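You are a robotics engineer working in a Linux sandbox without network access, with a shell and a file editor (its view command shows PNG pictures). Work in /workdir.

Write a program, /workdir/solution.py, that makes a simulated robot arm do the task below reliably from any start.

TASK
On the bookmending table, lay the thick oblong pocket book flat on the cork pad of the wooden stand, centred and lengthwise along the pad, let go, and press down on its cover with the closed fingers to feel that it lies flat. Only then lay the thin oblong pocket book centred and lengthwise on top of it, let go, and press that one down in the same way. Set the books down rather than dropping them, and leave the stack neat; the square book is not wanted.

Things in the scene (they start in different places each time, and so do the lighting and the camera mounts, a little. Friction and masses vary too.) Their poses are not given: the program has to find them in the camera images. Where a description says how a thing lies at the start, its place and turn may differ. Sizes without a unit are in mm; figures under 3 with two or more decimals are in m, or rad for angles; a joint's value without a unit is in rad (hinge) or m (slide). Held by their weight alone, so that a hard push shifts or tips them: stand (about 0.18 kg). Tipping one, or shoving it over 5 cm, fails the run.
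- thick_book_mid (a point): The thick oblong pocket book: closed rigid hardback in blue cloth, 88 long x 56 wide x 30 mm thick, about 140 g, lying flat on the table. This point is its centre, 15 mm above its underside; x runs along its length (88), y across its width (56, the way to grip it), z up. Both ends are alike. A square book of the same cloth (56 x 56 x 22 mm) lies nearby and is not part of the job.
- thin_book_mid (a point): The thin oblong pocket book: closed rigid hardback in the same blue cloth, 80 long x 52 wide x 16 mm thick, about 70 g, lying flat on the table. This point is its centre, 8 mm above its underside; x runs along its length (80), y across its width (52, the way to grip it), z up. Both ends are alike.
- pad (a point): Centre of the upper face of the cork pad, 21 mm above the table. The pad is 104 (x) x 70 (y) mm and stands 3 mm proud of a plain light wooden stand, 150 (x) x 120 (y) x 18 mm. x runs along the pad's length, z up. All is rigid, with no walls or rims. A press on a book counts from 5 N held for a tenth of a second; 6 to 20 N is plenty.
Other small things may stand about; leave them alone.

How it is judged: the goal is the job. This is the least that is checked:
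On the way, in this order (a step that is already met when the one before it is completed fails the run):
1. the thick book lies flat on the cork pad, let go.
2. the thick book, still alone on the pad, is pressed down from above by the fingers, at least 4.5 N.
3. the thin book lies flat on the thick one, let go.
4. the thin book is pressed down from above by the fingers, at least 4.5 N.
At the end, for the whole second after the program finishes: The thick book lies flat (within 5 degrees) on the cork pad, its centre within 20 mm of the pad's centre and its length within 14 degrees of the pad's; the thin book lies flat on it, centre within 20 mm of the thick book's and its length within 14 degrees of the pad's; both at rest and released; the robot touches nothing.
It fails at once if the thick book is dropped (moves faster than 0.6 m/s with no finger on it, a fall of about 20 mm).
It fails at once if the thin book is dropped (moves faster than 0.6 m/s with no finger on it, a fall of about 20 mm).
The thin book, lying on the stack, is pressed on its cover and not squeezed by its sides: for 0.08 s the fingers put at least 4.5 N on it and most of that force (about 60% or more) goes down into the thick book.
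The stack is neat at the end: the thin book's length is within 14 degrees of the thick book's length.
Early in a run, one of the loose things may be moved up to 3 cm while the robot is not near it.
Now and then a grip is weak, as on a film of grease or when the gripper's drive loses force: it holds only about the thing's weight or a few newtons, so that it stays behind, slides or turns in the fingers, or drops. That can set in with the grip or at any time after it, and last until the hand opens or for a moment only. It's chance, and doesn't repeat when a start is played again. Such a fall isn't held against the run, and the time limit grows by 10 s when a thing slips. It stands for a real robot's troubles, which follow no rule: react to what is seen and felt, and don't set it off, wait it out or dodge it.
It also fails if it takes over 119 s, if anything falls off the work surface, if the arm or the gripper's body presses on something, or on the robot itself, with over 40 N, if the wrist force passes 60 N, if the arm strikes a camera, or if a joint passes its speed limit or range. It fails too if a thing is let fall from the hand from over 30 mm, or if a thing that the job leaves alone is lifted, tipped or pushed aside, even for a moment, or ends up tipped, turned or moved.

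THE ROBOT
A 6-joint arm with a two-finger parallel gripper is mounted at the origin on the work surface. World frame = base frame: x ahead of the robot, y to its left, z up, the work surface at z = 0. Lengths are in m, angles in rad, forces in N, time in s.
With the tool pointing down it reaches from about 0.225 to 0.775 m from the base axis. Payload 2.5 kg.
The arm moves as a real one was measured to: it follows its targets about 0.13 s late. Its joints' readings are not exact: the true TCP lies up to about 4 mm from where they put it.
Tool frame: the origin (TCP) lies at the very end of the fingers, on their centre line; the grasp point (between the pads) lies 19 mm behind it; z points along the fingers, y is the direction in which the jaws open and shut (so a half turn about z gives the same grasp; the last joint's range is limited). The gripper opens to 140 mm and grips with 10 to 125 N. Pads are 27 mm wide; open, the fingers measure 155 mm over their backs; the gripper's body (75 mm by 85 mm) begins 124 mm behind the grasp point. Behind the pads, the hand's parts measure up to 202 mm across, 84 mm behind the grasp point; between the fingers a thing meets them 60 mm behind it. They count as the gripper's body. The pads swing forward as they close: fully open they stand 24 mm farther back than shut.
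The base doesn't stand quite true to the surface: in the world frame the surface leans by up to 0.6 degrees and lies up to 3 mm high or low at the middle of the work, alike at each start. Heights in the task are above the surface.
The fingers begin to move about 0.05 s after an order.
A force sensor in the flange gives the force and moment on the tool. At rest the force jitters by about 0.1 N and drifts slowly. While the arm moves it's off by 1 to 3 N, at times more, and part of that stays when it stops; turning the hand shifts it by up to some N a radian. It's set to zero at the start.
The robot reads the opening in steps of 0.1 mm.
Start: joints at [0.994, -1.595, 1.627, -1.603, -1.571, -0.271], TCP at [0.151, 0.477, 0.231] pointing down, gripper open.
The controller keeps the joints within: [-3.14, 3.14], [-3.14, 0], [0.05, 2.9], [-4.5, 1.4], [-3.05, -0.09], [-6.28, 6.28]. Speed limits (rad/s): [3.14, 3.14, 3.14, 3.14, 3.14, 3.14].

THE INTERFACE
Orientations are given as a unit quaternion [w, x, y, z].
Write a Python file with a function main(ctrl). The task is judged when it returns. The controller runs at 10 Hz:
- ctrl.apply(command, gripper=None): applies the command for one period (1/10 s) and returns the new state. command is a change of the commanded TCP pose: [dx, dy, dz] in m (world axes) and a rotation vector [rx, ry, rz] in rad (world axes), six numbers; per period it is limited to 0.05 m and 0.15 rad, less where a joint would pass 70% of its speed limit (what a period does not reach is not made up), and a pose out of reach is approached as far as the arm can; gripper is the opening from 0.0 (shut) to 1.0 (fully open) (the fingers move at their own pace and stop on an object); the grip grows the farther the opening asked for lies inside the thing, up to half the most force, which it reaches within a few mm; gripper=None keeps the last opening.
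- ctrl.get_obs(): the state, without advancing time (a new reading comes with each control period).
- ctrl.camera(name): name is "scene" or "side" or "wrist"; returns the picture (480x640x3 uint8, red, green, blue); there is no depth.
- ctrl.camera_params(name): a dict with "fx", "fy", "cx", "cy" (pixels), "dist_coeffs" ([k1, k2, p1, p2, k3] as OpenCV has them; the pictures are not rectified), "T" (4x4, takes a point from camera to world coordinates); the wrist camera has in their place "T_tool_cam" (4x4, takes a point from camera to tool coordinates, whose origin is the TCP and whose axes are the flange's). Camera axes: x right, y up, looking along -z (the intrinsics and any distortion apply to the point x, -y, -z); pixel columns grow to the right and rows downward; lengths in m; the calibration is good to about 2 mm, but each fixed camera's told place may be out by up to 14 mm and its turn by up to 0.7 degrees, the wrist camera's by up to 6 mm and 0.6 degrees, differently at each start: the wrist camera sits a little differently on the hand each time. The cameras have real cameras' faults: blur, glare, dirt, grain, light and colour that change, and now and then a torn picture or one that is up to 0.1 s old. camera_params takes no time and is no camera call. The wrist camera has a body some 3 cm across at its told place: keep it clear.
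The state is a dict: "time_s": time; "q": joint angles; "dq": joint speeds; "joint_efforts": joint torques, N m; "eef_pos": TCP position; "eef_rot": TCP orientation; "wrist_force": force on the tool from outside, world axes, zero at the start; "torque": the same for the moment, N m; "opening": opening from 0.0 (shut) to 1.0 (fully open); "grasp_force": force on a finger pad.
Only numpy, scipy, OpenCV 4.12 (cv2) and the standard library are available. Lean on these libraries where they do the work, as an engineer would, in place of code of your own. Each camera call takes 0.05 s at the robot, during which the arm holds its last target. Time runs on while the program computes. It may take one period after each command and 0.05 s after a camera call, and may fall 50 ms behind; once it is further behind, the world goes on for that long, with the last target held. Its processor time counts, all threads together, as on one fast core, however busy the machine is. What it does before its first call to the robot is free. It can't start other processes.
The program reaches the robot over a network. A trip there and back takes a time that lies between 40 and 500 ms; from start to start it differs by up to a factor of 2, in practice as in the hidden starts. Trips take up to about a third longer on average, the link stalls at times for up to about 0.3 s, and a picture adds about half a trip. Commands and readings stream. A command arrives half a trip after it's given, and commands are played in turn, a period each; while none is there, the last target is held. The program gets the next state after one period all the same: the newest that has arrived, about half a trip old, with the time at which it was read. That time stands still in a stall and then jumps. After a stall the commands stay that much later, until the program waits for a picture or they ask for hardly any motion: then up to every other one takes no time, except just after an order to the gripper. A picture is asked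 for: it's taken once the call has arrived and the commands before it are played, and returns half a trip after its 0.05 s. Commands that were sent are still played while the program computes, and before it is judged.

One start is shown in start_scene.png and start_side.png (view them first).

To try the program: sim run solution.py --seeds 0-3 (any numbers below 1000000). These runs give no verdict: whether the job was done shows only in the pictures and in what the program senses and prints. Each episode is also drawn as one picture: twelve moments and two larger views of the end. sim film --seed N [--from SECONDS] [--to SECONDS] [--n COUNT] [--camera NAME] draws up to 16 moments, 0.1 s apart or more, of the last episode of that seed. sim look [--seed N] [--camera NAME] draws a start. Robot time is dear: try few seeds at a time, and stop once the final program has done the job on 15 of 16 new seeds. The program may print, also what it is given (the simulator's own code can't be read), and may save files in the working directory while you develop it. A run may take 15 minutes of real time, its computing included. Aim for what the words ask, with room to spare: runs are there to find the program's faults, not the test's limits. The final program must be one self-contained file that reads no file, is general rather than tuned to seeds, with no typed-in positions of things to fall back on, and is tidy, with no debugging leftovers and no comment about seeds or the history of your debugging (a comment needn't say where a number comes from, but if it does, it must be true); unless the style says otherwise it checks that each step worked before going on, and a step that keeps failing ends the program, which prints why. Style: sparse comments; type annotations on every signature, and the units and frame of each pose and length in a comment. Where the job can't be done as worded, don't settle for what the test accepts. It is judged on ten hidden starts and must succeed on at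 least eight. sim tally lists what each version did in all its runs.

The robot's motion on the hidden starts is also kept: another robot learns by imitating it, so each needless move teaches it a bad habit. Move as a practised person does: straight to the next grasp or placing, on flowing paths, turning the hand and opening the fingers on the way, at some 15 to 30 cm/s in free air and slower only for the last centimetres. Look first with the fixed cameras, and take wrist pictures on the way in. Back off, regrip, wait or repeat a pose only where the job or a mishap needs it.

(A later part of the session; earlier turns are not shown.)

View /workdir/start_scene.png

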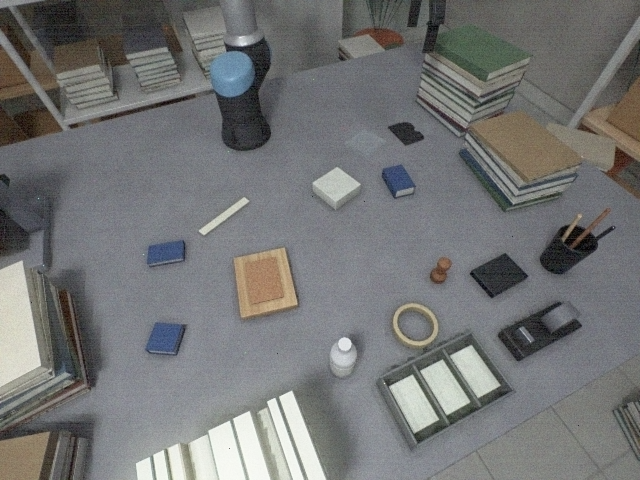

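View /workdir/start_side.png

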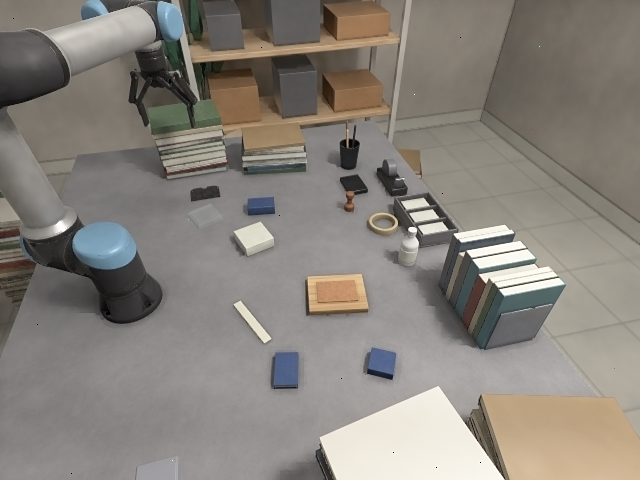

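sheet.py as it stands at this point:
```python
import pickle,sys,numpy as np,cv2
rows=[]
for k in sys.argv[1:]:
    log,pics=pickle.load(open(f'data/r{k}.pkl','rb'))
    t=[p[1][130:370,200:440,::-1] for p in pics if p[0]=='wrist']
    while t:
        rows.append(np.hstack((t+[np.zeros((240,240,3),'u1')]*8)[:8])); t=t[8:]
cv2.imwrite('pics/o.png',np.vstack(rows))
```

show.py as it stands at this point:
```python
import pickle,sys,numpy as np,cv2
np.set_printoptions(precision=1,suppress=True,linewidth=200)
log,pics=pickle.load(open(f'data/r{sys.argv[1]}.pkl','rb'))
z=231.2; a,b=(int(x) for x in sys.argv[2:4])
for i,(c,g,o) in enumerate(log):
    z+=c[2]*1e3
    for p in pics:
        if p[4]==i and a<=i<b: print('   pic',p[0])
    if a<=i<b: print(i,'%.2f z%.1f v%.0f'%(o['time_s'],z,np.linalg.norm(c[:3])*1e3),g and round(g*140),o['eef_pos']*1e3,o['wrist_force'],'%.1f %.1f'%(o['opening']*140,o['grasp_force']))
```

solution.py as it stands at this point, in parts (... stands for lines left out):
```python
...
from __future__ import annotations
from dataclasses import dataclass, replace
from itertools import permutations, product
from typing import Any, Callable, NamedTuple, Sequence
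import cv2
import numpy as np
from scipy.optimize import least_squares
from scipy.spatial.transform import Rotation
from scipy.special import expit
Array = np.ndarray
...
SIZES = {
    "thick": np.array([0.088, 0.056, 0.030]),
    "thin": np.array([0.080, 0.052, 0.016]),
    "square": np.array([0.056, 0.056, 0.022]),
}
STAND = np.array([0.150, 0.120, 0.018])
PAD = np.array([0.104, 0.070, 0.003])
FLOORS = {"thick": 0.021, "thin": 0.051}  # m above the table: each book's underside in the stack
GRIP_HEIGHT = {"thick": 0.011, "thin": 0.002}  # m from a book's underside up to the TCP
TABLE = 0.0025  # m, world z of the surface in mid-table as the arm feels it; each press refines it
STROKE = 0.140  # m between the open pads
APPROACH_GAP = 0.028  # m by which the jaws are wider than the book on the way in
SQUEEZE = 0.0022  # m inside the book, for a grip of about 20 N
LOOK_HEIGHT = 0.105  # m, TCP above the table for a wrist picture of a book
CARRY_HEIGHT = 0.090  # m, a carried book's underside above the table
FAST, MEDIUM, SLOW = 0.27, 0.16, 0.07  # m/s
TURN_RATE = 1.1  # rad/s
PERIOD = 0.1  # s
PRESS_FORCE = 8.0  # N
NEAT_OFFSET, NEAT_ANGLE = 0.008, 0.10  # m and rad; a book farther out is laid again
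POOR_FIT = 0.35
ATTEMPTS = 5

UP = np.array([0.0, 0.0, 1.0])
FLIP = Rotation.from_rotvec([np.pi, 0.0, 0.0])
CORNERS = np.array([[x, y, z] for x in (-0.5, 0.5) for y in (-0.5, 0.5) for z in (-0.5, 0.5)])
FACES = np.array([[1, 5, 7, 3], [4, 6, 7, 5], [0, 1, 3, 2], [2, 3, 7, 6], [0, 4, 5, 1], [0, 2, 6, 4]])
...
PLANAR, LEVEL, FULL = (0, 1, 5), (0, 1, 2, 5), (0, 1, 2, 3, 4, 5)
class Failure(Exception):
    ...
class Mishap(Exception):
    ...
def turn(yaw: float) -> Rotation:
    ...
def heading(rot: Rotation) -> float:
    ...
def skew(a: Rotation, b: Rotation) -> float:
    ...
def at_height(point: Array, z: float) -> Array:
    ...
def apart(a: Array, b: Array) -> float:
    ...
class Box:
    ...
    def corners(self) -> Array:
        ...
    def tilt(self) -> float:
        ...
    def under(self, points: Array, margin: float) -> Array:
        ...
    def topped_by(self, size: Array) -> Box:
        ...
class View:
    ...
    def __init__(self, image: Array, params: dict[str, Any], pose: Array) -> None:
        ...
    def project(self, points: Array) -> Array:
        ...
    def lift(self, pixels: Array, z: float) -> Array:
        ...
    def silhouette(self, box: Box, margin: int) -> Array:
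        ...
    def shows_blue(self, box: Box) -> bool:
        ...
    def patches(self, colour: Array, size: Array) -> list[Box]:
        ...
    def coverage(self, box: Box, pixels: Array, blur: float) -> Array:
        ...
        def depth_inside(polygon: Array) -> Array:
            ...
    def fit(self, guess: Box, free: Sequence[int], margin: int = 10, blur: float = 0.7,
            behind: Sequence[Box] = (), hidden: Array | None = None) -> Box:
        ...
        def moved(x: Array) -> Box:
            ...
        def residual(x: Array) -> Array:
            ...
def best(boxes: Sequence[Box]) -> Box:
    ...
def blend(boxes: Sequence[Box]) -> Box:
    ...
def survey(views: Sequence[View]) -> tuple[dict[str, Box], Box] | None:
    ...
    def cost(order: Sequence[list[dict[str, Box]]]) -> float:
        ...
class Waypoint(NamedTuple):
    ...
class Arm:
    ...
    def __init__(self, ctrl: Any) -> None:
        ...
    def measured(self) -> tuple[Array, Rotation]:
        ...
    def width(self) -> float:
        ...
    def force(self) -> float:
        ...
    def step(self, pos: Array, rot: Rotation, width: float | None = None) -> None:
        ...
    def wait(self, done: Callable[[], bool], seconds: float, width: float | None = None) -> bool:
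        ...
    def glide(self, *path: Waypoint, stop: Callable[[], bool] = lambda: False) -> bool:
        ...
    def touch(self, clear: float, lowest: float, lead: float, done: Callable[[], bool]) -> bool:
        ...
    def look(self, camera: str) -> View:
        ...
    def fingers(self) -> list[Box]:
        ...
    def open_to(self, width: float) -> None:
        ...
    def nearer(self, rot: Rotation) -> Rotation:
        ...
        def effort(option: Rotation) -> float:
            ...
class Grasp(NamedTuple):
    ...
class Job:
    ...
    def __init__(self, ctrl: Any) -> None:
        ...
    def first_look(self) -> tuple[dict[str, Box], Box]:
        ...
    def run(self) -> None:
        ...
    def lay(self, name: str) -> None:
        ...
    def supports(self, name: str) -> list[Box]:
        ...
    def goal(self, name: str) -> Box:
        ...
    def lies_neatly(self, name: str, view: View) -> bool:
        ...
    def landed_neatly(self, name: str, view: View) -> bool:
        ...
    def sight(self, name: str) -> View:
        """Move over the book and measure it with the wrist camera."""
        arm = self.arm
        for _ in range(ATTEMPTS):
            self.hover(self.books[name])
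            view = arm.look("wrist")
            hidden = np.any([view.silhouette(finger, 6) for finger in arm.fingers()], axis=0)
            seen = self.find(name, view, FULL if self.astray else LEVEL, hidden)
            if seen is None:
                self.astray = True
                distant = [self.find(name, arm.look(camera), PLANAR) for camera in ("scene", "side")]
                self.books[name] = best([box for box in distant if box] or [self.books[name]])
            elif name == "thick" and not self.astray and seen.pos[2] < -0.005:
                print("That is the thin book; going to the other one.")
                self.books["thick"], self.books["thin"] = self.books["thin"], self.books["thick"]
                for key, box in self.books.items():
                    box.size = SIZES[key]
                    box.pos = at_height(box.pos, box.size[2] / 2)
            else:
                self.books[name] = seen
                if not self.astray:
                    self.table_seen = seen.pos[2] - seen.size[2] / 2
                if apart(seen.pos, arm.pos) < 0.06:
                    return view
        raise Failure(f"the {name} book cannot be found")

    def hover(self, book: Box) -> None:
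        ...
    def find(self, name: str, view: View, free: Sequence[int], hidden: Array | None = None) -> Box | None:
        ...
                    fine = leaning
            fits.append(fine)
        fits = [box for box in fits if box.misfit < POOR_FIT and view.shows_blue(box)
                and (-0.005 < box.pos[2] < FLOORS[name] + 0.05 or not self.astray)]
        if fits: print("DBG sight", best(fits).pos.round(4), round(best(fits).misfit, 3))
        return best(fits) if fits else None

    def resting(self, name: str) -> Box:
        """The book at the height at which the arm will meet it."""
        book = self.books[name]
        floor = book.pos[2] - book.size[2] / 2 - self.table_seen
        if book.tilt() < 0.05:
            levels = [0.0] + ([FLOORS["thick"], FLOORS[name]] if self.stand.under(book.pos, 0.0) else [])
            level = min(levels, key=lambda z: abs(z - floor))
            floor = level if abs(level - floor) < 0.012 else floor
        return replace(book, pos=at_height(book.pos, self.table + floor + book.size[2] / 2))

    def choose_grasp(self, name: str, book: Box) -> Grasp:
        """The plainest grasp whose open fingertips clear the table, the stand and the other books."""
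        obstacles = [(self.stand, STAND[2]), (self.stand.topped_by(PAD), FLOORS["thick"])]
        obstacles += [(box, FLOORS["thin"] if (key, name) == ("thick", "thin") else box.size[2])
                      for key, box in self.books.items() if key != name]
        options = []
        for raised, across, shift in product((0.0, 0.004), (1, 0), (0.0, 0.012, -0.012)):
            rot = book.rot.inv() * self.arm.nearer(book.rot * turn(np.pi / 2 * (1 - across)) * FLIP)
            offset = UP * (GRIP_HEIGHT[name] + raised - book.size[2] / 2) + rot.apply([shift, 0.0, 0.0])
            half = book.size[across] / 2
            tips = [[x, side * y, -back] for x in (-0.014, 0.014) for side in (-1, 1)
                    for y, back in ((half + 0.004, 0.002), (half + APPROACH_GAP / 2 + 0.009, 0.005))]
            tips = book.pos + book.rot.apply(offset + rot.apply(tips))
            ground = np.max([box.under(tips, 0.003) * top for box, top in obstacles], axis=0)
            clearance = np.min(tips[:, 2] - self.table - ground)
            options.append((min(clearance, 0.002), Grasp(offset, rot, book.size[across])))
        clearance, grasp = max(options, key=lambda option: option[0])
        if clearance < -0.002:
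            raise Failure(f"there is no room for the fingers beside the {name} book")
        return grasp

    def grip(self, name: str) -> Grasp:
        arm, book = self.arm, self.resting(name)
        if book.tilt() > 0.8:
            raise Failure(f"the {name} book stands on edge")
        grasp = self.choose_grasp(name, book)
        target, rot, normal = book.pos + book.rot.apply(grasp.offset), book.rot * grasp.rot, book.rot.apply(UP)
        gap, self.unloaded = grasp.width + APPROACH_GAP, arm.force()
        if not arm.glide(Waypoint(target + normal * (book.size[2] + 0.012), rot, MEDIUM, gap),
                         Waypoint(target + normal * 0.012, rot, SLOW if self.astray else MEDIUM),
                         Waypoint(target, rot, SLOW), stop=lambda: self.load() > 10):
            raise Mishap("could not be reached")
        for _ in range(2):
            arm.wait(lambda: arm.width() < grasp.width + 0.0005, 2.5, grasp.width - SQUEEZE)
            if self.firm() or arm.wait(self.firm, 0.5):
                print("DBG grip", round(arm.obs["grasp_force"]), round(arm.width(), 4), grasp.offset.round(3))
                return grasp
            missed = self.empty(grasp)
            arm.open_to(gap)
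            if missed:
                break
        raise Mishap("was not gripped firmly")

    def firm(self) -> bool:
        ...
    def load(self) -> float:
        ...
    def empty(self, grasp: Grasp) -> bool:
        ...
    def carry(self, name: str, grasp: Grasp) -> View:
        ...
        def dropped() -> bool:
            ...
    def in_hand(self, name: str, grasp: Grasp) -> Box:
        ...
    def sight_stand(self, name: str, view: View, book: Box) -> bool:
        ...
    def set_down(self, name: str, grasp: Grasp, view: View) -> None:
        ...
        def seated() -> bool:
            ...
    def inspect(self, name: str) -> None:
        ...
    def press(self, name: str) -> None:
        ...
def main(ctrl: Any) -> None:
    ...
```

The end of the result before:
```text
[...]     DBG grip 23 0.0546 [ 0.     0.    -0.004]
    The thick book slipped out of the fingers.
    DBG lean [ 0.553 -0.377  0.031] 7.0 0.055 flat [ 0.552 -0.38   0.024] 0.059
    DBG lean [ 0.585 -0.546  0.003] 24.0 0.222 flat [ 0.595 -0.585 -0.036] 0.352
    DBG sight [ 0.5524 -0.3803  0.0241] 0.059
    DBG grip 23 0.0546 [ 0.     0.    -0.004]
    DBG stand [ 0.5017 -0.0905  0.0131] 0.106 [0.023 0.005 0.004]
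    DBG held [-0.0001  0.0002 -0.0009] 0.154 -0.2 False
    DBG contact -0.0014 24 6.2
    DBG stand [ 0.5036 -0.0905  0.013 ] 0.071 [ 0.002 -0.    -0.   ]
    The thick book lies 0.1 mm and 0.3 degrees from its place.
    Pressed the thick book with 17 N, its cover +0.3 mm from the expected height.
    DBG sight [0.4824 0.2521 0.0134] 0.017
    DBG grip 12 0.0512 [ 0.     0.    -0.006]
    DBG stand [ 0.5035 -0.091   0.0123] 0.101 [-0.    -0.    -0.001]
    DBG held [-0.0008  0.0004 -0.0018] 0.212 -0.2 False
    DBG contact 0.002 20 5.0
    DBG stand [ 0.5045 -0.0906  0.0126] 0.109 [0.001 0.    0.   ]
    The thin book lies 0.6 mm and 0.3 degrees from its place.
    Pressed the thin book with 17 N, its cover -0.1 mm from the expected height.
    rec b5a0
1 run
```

```bash
cd /workdir; python3 sheet.py f59f a211 2f9a; python3 show.py f59f 178 245; ls pics | grep _18
```

View /workdir/pics/o.png

```bash
cd /workdir; sim film --seed 18 --from 21 --to 28 --n 6 --camera side
```

```text
178 20.38 z4.4 v0 50 [393.9 203.7   4.7] [-1.1 -2.3  5.4] 50.5 19.5
179 20.48 z6.2 v2 None [393.9 203.7   4.7] [-1.2 -2.1  5.6] 50.5 19.5
180 20.58 z13.4 v7 None [393.9 203.7   4.7] [-1.2 -2.1  5.7] 50.5 19.5
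181 20.68 z27.8 v14 None [393.9 203.7   4.7] [ 0.  -1.7  1. ] 50.5 19.4
182 20.78 z47.6 v20 None [393.6 203.6   6. ] [ 0.8 -2.  -1. ] 50.5 19.4
183 20.88 z67.7 v20 None [393.5 203.6  11.3] [-0.9 -1.8 -2. ] 50.5 19.4
184 20.97 z83.0 v17 None [393.6 203.6  20.3] [-2.2 -1.9 -2. ] 50.5 19.4
185 21.08 z91.4 v19 None [393.8 203.5  39.6] [-0.1  0.3 -3. ] 50.5 19.4
186 21.17 z94.1 v24 None [394.4 202.6  55.5] [-0.3 -0.4 -0.8] 50.5 19.4
187 21.28 z94.4 v27 None [396.7 196.5  75.3] [-1.4  1.4  2.1] 50.5 19.4
188 21.38 z94.4 v27 None [400.6 185.5  85.8] [-1.5 -2.4  0.8] 50.5 19.4
189 21.47 z94.4 v27 None [406.4 168.8  91.4] [-0.2 -3.1 -0.6] 50.5 19.4
190 21.58 z94.4 v27 None [415.7 142.   93.9] [ 0.4 -3.5  0.8] 50.5 19.4
191 21.65 z94.4 v27 None [421.4 125.5  94.2] [-0.3 -2.4  0.7] 50.5 19.4
192 21.77 z94.3 v27 None [431.6  96.   94.4] [ 2.8 -3.5 -3.3] 50.5 19.4
193 21.87 z92.5 v24 None [440.5  70.6  94.4] [ 0.3 -3.   0.3] 50.5 19.4
194 21.98 z87.0 v18 None [450.7  40.9  94.4] [ 0.4 -1.6 -1.6] 50.5 19.4
195 22.05 z78.4 v12 None [456.6  24.   94.4] [-0.5 -2.  -0.8] 50.5 19.4
196 22.16 z70.5 v8 None [465.6  -2.2  93.4] [ 0.6 -5.2 -0.8] 50.5 19.4
197 22.27 z66.4 v4 None [472.8 -23.5  89.7] [ 0.7 -5.3 -1.2] 50.5 19.4
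198 22.36 z65.4 v1 54 [476.8 -35.3  83.6] [ 0.9 -2.9 -0.1] 50.5 19.4
199 22.48 z65.4 v0 None [478.9 -42.2  74.7] [ 2.1 -3.6  0.2] 50.5 19.4
200 22.57 z65.4 v0 50 [479.4 -43.8  69.1] [ 1.3 -3.3  0.4] 53.1 0.0
201 22.68 z65.4 v0 None [479.5 -44.2  66.3] [ 1.4 -3.1  0.2] 54.0 0.0
   pic wrist
202 23.19 z65.4 v0 None [479.8 -44.4  65.7] [-0.7 -2.8  4.7] 50.3 11.3
203 23.29 z65.4 v1 None [479.8 -44.3  65.7] [-0.5 -2.8  4.7] 50.3 11.3
204 23.39 z65.4 v2 None [479.7 -44.4  65.7] [ 0.7 -2.6  3.8] 50.3 11.3
205 23.48 z65.4 v1 None [479.4 -44.4  65.7] [ 1.5 -3.   3.1] 50.2 11.2
206 23.59 z65.4 v0 None [478.6 -44.4  65.7] [ 1.8 -3.4  3.3] 50.2 11.2
207 23.69 z64.9 v1 None [477.5 -44.5  65.7] [ 2.1 -3.   3.3] 50.2 11.2
208 23.79 z64.4 v1 None [476.2 -44.5  65.7] [ 2.6 -3.8  3.2] 50.2 11.2
209 23.88 z63.9 v1 None [475.6 -44.5  65.7] [ 2.7 -2.9  3.2] 50.2 11.2
210 24.00 z63.8 v0 None [475.5 -44.6  65.6] [ 2.3 -2.5  7.7] 50.3 11.6
211 24.07 z63.8 v0 None [475.5 -44.6  65.4] [ 0.3 -2.  12.5] 50.3 12.0
212 24.19 z63.8 v0 None [475.6 -44.6  65.2] [-1.9 -1.  18.7] 50.3 12.7
213 24.29 z65.2 v1 None [475.6 -44.6  65.1] [-3.  -0.7 20.5] 50.3 13.1
214 24.40 z65.2 v0 80 [475.7 -44.6  65.1] [-3.2 -0.5 21.3] 50.3 13.2
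215 24.50 z65.2 v0 80 [475.7 -44.6  65.1] [-2.4 -1.3 18.9] 50.3 13.0
216 24.59 z65.2 v0 80 [475.3 -44.6  65.2] [ 1.2 -3.4 -0.5] 54.3 0.0
217 24.69 z66.5 v1 None [474.9 -44.4  65.1] [ 1.5 -4.  -0.3] 78.2 0.0
218 24.79 z70.7 v4 None [474.9 -44.5  65.1] [ 1.8 -4.3 -0. ] 80.0 0.0
219 24.86 z76.6 v6 None [474.9 -44.5  65.2] [ 1.7 -4.3 -0.2] 80.0 0.0
220 24.98 z81.4 v5 None [474.8 -44.4  66. ] [ 1.9 -4.2 -0.6] 80.0 0.0
221 25.07 z83.3 v2 None [474.8 -44.4  68. ] [ 2.4 -3.1 -0.5] 80.0 0.0
222 25.19 z83.4 v0 None [474.9 -44.4  73.8] [ 1.5 -3.4 -0.1] 80.0 0.0
223 25.27 z83.4 v0 None [474.9 -44.5  77.5] [ 1.1 -2.9  0.1] 80.0 0.0
224 25.37 z83.4 v0 None [475.  -44.5  81.2] [ 0.5 -2.7 -0.2] 80.0 0.0
225 25.48 z83.4 v0 None [475.  -44.5  83. ] [ 1.5 -3.  -0.5] 80.0 0.0
   pic wrist
226 26.05 z84.8 v1 None [474.9 -44.5  83.4] [ 1.1 -2.9 -0.1] 80.0 0.0
227 26.16 z89.2 v4 None [474.9 -44.4  83.5] [ 0.9 -3.   0.1] 80.0 0.0
228 26.26 z96.0 v7 None [474.8 -44.4  83.7] [ 0.6 -2.8 -0.2] 80.0 0.0
229 26.37 z101.8 v6 80 [474.9 -44.4  85. ] [ 1.4 -3.8 -0.6] 80.0 0.0
230 26.46 z104.5 v3 80 [475.2 -44.4  88.2] [ 1.4 -3.  -1.5] 80.0 0.0
231 26.55 z105.0 v1 80 [476.2 -44.5  93.3] [-0.9 -3.8 -1.1] 80.0 0.0
232 26.67 z105.0 v0 None [478.  -44.5  99.8] [-0.5 -4.2  0.1] 80.0 0.0
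233 26.75 z105.0 v0 None [479.1 -44.5 102.8] [ 0.5 -3.3  1.1] 80.0 0.0
234 26.86 z105.0 v0 None [479.9 -44.5 104.5] [ 0.6 -1.8 -0. ] 80.0 0.0
film_31_18.png
```

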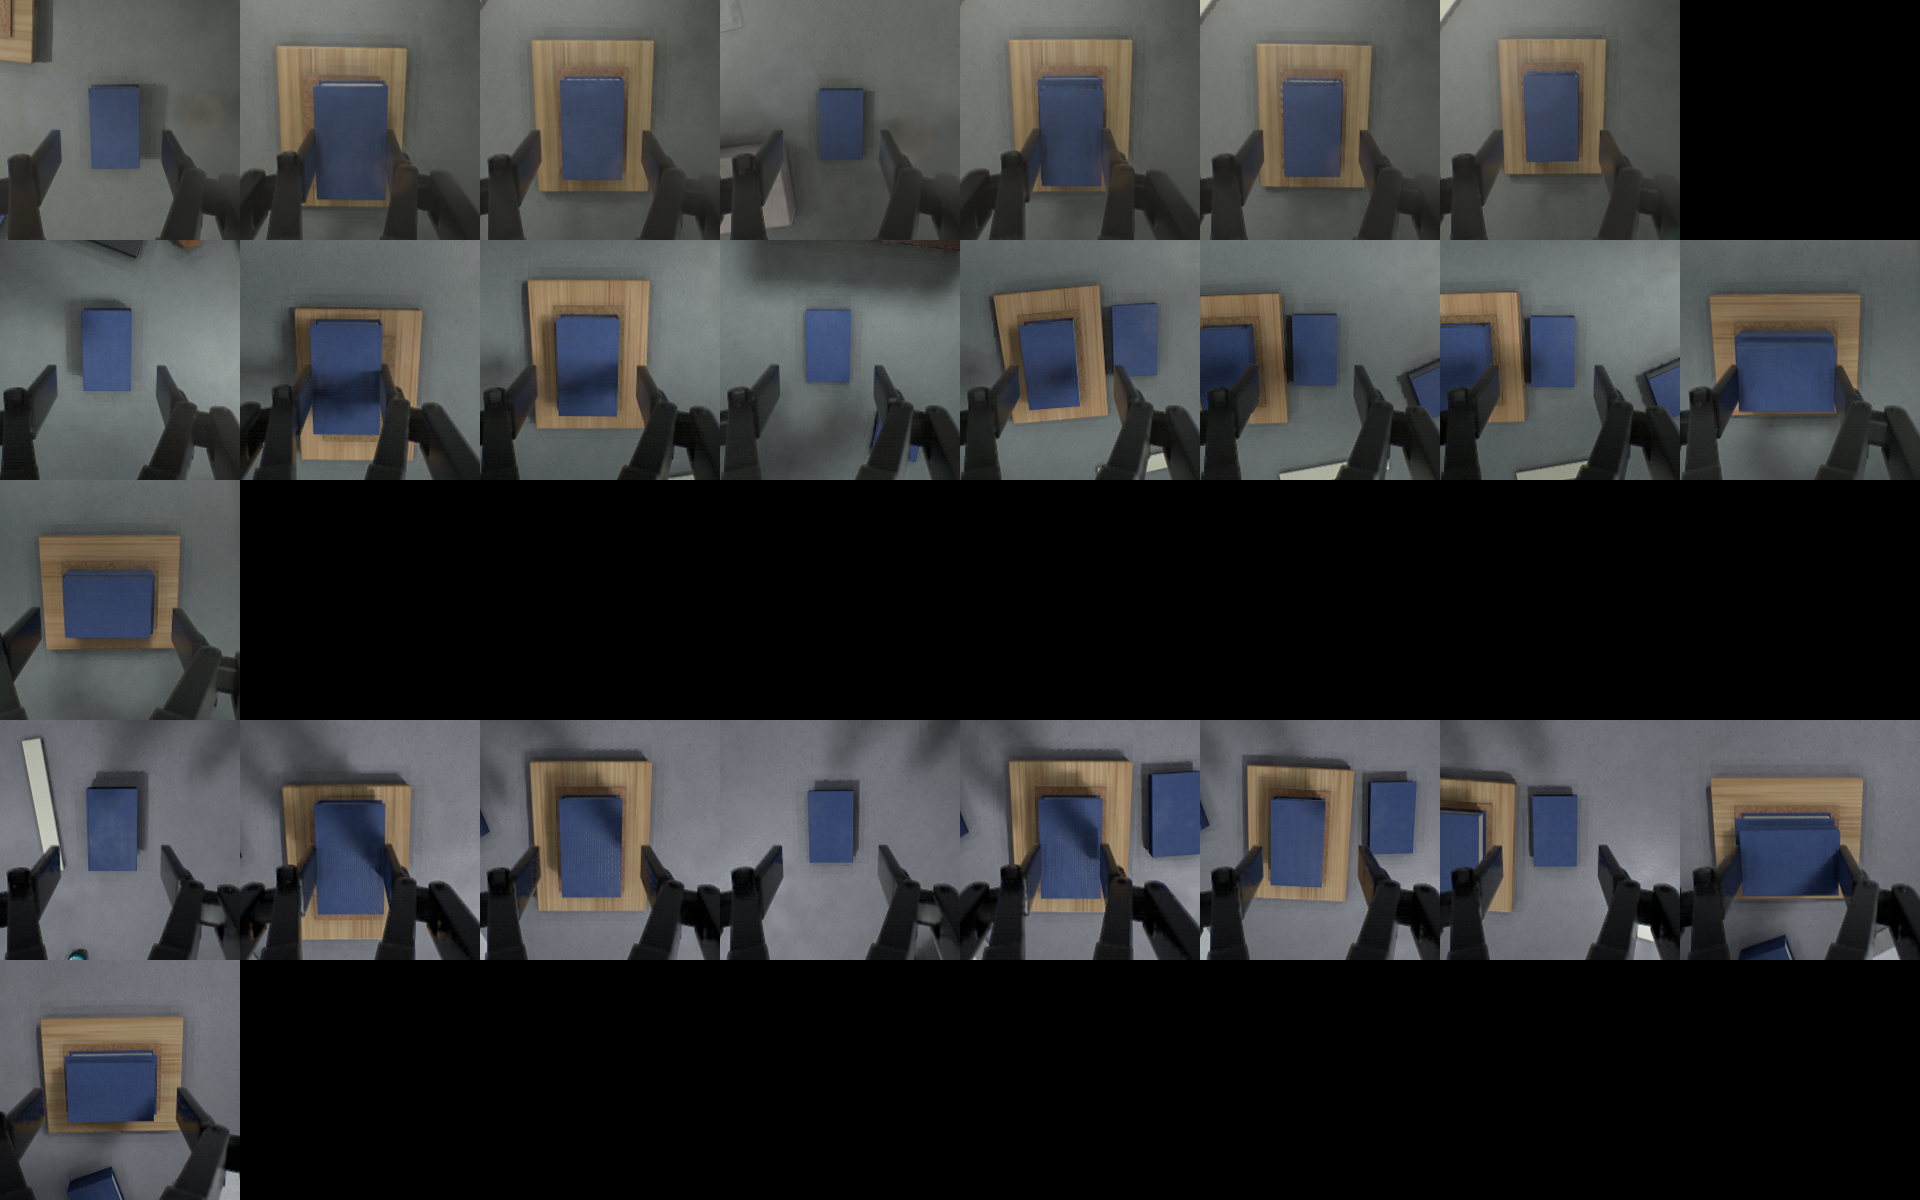

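```text
picture: /workdir/pics/part_0_18.png
```

```bash
cd /workdir; python3 - <<'E'
s=open('solution.py').read()
def rep(a,b):
    global s
    assert s.count(a)==1,a
    s=s.replace(a,b)
def between(a,b,new):
    global s
    i,j=s.index(a),s.index(b); s=s[:i]+new+s[j:]
between('            hidden = np.any(','            elif name == "thick" and not','''            seen = self.search(name, view) if self.astray else self.find(name, view, LEVEL)
            if seen is None:
                self.astray = True
''')
between('    def find(','    def resting(','''    def refine(self, name: str, view: View, start: Box, free: Sequence[int]) -> Box:
        behind = self.supports(name) if self.stand.under(start.pos, 0.07) else []
        hidden = np.any([view.silhouette(finger, 4) for finger in self.arm.fingers()], axis=0)
        return view.fit(view.fit(start, free, 16, 1.3, behind, hidden), free, 10, 0.7, behind, hidden)

    def find(self, name: str, view: View, free: Sequence[int]) -> Box | None:
        """The book among the blue patches near its last place that are not another book."""
        last, blue = self.books[name], view.blue
        others = [box for key, box in self.books.items() if key != name]
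        if name == "thin":
            blue = blue * ~view.silhouette(self.books["thick"], 3)
        starts = [patch for patch in view.patches(blue, last.size)
                  if apart(patch.pos, last.pos) < (0.3 if self.astray else 0.08)]
        fits = [self.refine(name, view, start, free) for start in starts
                if all(apart(start.pos, other.pos) > 0.04 for other in others)]
        fits = [box for box in fits if box.misfit < (POOR_FIT if apart(box.pos, last.pos) < 0.08 else GOOD_FIT)
                and view.shows_blue(box) and (-0.005 < box.pos[2] < 0.1 or not self.astray)]
        if fits: print("DBG sight", best(fits).pos.round(4), round(best(fits).misfit, 3))
        return best(fits) if fits else None

    def search(self, name: str, view: View) -> Box | None:
        """The book after a mishap: on the table, leaning on something, or on the stack."""
        last, goal, support = self.books[name], self.goal(name), self.supports(name)[-1]
        seen = self.find(name, view, LEVEL)
        if seen is None:
            distant = [self.find(name, self.arm.look(camera), PLANAR) for camera in ("scene", "side")]
            distant = [box for box in distant if box and not self.stand.under(box.pos, 0.02)]
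            if distant:
                self.books[name] = best(distant)
                return None
            if not self.stand.under(last.pos, 0.02):
                return None
        if seen is None or support.under(seen.pos, 0.0):
            starts = [replace(box, pos=at_height(box.pos, goal.pos[2])) for box in ([seen] if seen else [goal, last])]
            starts = [replace(box, rot=turn(heading(box.rot) + yaw)) for box in starts for yaw in (0.0, 0.4, -0.4)]
            flat = best([self.refine(name, view, start, PLANAR) for start in starts])
            print("DBG on stack", flat.pos.round(3), round(flat.misfit, 3))
            return flat if flat.misfit < POOR_FIT and view.shows_blue(flat) else None
        leans = ([0.3, 0.0, 0.0], [-0.3, 0.0, 0.0], [0.0, 0.25, 0.0], [0.0, -0.25, 0.0])
        leaning = best([self.refine(name, view, replace(seen, rot=seen.rot * Rotation.from_rotvec(lean)), FULL) for lean in leans])
        print("DBG lean", leaning.pos.round(3), np.degrees(leaning.tilt()).round(), round(leaning.misfit, 3), "low", round(leaning.corners()[:, 2].min() - self.table_seen, 4))
        return leaning if leaning.tilt() > 0.14 and leaning.misfit < 0.8 * seen.misfit else seen

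''')
rep('POOR_FIT = 0.35','GOOD_FIT, POOR_FIT = 0.15, 0.35')
rep('raise Failure(f"there is no room for the fingers beside the {name} book")','raise Mishap("lies where the fingers have no room")')
rep('raise Failure(f"the {name} book stands on edge")','raise Mishap("stands on edge")')
open('solution.py','w').write(s)
E
cat > drop2.py <<'E'

# dev only: force a drop at a given commanded distance from the stand
_carry=Job.carry
def _c(self,name,grasp):
    r=self.arm.ctrl
    if name==WHICH and not hasattr(r,'job'): r.job=self; r.n=0; r.w=grasp.width
    return _carry(self,name,grasp)
Job.carry=_c
_apply=_Rec.apply
def _ap(s,cmd,g=None):
    if hasattr(s,'job'):
        if s.n: s.n+=1
        elif apart(s.job.arm.pos,s.job.stand.pos)<DIST: s.n=1; g=(s.w+.003)/STROKE
        if s.n==3: g=(s.w-SQUEEZE)/STROKE
    return _apply(s,cmd,g)
_Rec.apply=_ap
E
cat > godrop2.sh <<'E'
(cat solution.py wrap.py drop2.py; echo "DIST,WHICH=$2,'$3'") > dev_drop.py; sim run dev_drop.py --seeds $1 | cut -c1-200 | grep -v -e drawn -e 'DBG stand' -e printed
E
bash godrop2.sh 24-27 0.095 thick; bash godrop2.sh 28-31 0.065 thin
```

```text
seed 24: ran (25.69 s, 0.61 s of it while the program computed)
  peaks (forces smoothed over 0.04 s; joint_speed as a share of its limit): {'wrist_N': 8.78, 'joint_speed': 0.41}
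    DBG sight [0.378  0.258  0.0175] 0.034
    DBG grip 22 0.0546 [ 0.     0.    -0.004]
    The thick book slipped out of the fingers.
    DBG sight [0.55   0.0592 0.015 ] 0.202
    DBG sight [0.5491 0.0337 0.015 ] 0.08
    DBG sight [0.5829 0.0412 0.015 ] 0.123
    DBG sight [0.5628 0.0485 0.015 ] 0.081
    DBG sight [0.5477 0.0527 0.015 ] 0.176
    DBG sight [0.56   0.0475 0.015 ] 0.069
    DBG sight [0.548  0.0528 0.015 ] 0.187
    DBG sight [0.56   0.0478 0.015 ] 0.068
    DBG sight [0.5481 0.0527 0.015 ] 0.185
    DBG sight [0.5599 0.0478 0.015 ] 0.067
    Stopped: the thick book cannot be found.
    rec c7da
seed 25: ran (42.26 s, 1.02 s of it while the program computed)
  peaks (forces smoothed over 0.04 s; joint_speed as a share of its limit): {'wrist_N': 14.47, 'joint_speed': 0.41}
    DBG sight [ 0.4497 -0.3297  0.0193] 0.016
    DBG grip 23 0.0547 [ 0.     0.    -0.004]
    The thick book slipped out of the fingers.
    DBG sight [ 0.4477 -0.3329  0.0196] 0.016
    DBG lean [ 0.448 -0.333  0.019] 1.0 0.016 low -0.0007
    DBG grip 19 0.0549 [ 0.     0.    -0.004]
    The thick book slipped out of the fingers.
    DBG sight [ 0.56   -0.231   0.0227] 0.055
    DBG lean [ 0.559 -0.228  0.028] 10.0 0.044 low 0.0005
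    DBG grip 22 0.0865 [ 0.     0.    -0.004]
    DBG held [ 0.0038  0.002  -0.0024] 0.185 0.2 False
    DBG contact 0.0003 22 5.6
    The thick book lies 0.8 mm and 0.0 degrees from its place.
    Pressed the thick book with 13 N, its cover +1.0 mm from the expected height.
    DBG sight [ 0.5827 -0.3123  0.0136] 0.049
    DBG grip 21 0.0506 [ 0.     0.    -0.006]
    DBG held [-0.0016  0.0032 -0.0027] 0.156 -0.0 False
    DBG contact -0.0003 21 4.2
    The thin book lies 0.5 mm and 0.0 degrees from its place.
    Pressed the thin book with 13 N, its cover +0.0 mm from the expected height.
    rec 3b7a
seed 26: ran (46.55 s, 0.87 s of it while the program computed)
  peaks (forces smoothed over 0.04 s; joint_speed as a share of its limit): {'wrist_N': 18.72, 'joint_speed': 0.45}
    DBG sight [ 0.5067 -0.3884  0.0211] 0.032
    DBG grip 23 0.0546 [ 0.     0.    -0.004]
    The thick book slipped out of the fingers.
    DBG sight [ 0.5939 -0.2264  0.0214] 0.027
    DBG lean [ 0.594 -0.227  0.02 ] 1.0 0.025 low -0.002
    DBG sight [ 0.602  -0.2159  0.015 ] 0.042
    DBG sight [ 0.597 -0.225  0.015] 0.092
    DBG sight [ 0.5907 -0.2274  0.0129] 0.159
    DBG lean [ 0.589 -0.228  0.022] 24.0 0.092 low -0.0162
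    DBG grip 23 0.0546 [ 0.     0.    -0.004]
    DBG held [ 0.0068  0.0004 -0.0068] 0.183 -0.9 True
    DBG contact 0.016 24 13.0
    The thick book lies 4.6 mm and 0.6 degrees from its place.
    Pressed the thick book with 14 N, its cover +0.6 mm from the expected height.
    DBG sight [0.4324 0.2361 0.0118] 0.037
    DBG grip 19 0.0505 [ 0.     0.    -0.006]
    DBG held [-0.0002  0.0006 -0.001 ] 0.23 -0.8 False
    DBG contact 0.0024 19 5.7
    The thin book lies 0.6 mm and 0.4 degrees from its place.
    Pressed the thin book with 15 N, its cover -0.0 mm from the expected height.
    rec 4ba4
seed 27: ran (21.96 s, 0.33 s of it while the program computed)
  peaks (forces smoothed over 0.04 s; joint_speed as a share of its limit): {'wrist_N': 4.08, 'joint_speed': 0.32}
    DBG sight [ 0.4941 -0.2788  0.0158] 0.014
    DBG grip 22 0.0547 [ 0.     0.    -0.004]
    The thick book slipped out of the fingers.
    DBG sight [ 0.5899 -0.1312  0.015 ] 0.301
    DBG sight [ 0.5885 -0.1306  0.015 ] 0.282
    DBG sight [ 0.5879 -0.1307  0.015 ] 0.295
    DBG sight [ 0.5959 -0.1026  0.015 ] 0.153
    DBG sight [ 0.5873 -0.1303  0.015 ] 0.285
    Stopped: the thick book cannot be found.
    rec 91c3
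4 run
seed 28: ran (41.37 s, 0.67 s of it while the program computed)
  peaks (forces smoothed over 0.04 s; joint_speed as a share of its limit): {'wrist_N': 14.24, 'joint_speed': 0.27}
    DBG sight [ 0.5239 -0.2582  0.0149] 0.026
    DBG grip 14 0.0552 [ 0.     0.    -0.004]
    DBG held [-0.0004  0.0018  0.0004] 0.14 -0.1 False
    DBG contact -0.0006 23 4.8
    The thick book lies 0.6 mm and 0.2 degrees from its place.
    Pressed the thick book with 13 N, its cover -0.1 mm from the expected height.
    DBG sight [ 0.4534 -0.136   0.008 ] 0.035
    DBG sight [ 0.4496 -0.1521  0.008 ] 0.042
    DBG sight [ 0.4584 -0.1522  0.0055] 0.048
    DBG lean [ 0.458 -0.152  0.004] 3.0 0.048 low -0.0052
    DBG grip 17 0.0508 [ 0.     0.    -0.006]
    The thin book slipped out of the fingers.
    DBG sight [ 0.4565 -0.1373  0.008 ] 0.04
    DBG sight [ 0.4522 -0.1533  0.008 ] 0.039
    DBG sight [ 0.456  -0.1374  0.008 ] 0.034
    DBG sight [ 0.4522 -0.1532  0.008 ] 0.04
    DBG sight [ 0.4567 -0.1371  0.008 ] 0.04
    DBG sight [ 0.4521 -0.1531  0.008 ] 0.04
    DBG sight [ 0.4559 -0.1374  0.008 ] 0.034
    DBG sight [ 0.4522 -0.1531  0.008 ] 0.04
    DBG sight [ 0.4568 -0.1371  0.008 ] 0.04
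    DBG sight [ 0.4521 -0.1532  0.008 ] 0.04
    Stopped: the thin book cannot be found.
    rec 086a
seed 29: ran (46.12 s, 1.34 s of it while the program computed)
  peaks (forces smoothed over 0.04 s; joint_speed as a share of its limit): {'wrist_N': 17.95, 'joint_speed': 0.4}
    DBG sight [ 0.5279 -0.2579  0.0208] 0.068
    DBG grip 23 0.0546 [ 0.     0.    -0.004]
    DBG held [-0.0005 -0.0009 -0.004 ] 0.196 0.4 True
    DBG contact 0.0028 22 4.8
    The thick book lies 1.5 mm and 0.8 degrees from its place.
    Pressed the thick book with 17 N, its cover -0.7 mm from the expected height.
    DBG sight [0.5623 0.3535 0.0113] 0.07
    DBG grip 20 0.0506 [ 0.     0.    -0.006]
    The thin book slipped out of the fingers.
    DBG sight [0.5625 0.3543 0.011 ] 0.081
    DBG lean [0.56  0.354 0.02 ] 8.0 0.078 low 0.003
    DBG grip 20 0.0505 [ 0.     0.    -0.006]
    The thin book slipped out of the fingers.
    DBG sight [0.5088 0.2267 0.0186] 0.071
    DBG lean [0.5   0.211 0.071] 21.0 0.066 low 0.0497
    DBG sight [0.5112 0.2292 0.0122] 0.076
    DBG lean [0.509 0.228 0.021] 8.0 0.078 low 0.0043
    DBG grip 20 0.0505 [ 0.     0.    -0.006]
    DBG held [ 0.001  -0.0014  0.0033] 0.305 0.1 False
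    DBG contact 0.0009 20 4.8
    The thin book lies 3.6 mm and 0.6 degrees from its place.
    Pressed the thin book with 17 N, its cover -0.1 mm from the expected height.
    rec 64db
seed 30: ran (38.99 s, 1.1 s of it while the program computed)
  peaks (forces smoothed over 0.04 s; joint_speed as a share of its limit): {'wrist_N': 17.72, 'joint_speed': 0.35}
    DBG sight [0.5094 0.3539 0.0134] 0.029
    DBG grip 22 0.0546 [ 0.     0.    -0.004]
    DBG held [-0.0009 -0.0002 -0.0035] 0.136 0.2 True
    DBG contact 0.0049 21 7.5
    The thick book lies 1.3 mm and 0.2 degrees from its place.
    Pressed the thick book with 14 N, its cover -0.1 mm from the expected height.
    DBG sight [ 0.5254 -0.1803  0.0065] 0.045
    DBG grip 21 0.0506 [ 0.     0.    -0.006]
    The thin book slipped out of the fingers.
    DBG sight [ 0.5133 -0.1237  0.0151] 0.026
    DBG lean [ 0.514 -0.122  0.02 ] 4.0 0.027 low 0.0111
    DBG sight [ 0.5117 -0.1265  0.0081] 0.041
    DBG lean [ 0.51  -0.127  0.007] 6.0 0.041 low -0.0038
    DBG grip 19 0.0784 [ 0.     0.    -0.006]
    DBG held [-0.0001  0.0036  0.0003] 0.151 0.3 False
    DBG contact -0.0001 20 6.4
    The thin book lies 0.8 mm and 0.0 degrees from its place.
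    Pressed the thin book with 18 N, its cover +0.0 mm from the expected height.
    rec 76b5
seed 31: ran (47.43 s, 0.97 s of it while the program computed)
  peaks (forces smoothed over 0.04 s; joint_speed as a share of its limit): {'wrist_N': 14.43, 'joint_speed': 0.35}
    DBG sight [ 0.5269 -0.1842  0.0144] 0.067
    DBG grip 23 0.0547 [ 0.     0.    -0.004]
    DBG held [ 0.0007 -0.0053  0.0031] 0.1 -0.4 True
    DBG contact -0.0009 17 3.6
    The thick book lies 0.3 mm and 0.1 degrees from its place.
    Pressed the thick book with 13 N, its cover +0.6 mm from the expected height.
    DBG sight [ 0.423  -0.3088  0.002 ] 0.126
    DBG grip 21 0.0506 [ 0.     0.    -0.006]
    The thin book slipped out of the fingers.
    DBG sight [ 0.5998 -0.1429  0.0164] 0.029
    DBG lean [ 0.598 -0.139  0.028] 7.0 0.029 low 0.0231
    DBG sight [ 0.5997 -0.1459  0.01  ] 0.02
    DBG lean [ 0.601 -0.146  0.007] 3.0 0.02 low 0.003
    DBG grip 19 0.0785 [ 0.     0.    -0.006]
    DBG held [-0.0039  0.0084  0.0026] 0.185 -0.2 False
    DBG contact 0.0002 19 5.7
    The thin book lies 2.8 mm and 0.0 degrees from its place.
    Pressed the thin book with 13 N, its cover -0.0 mm from the expected height.
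    rec 40df
4 run
```

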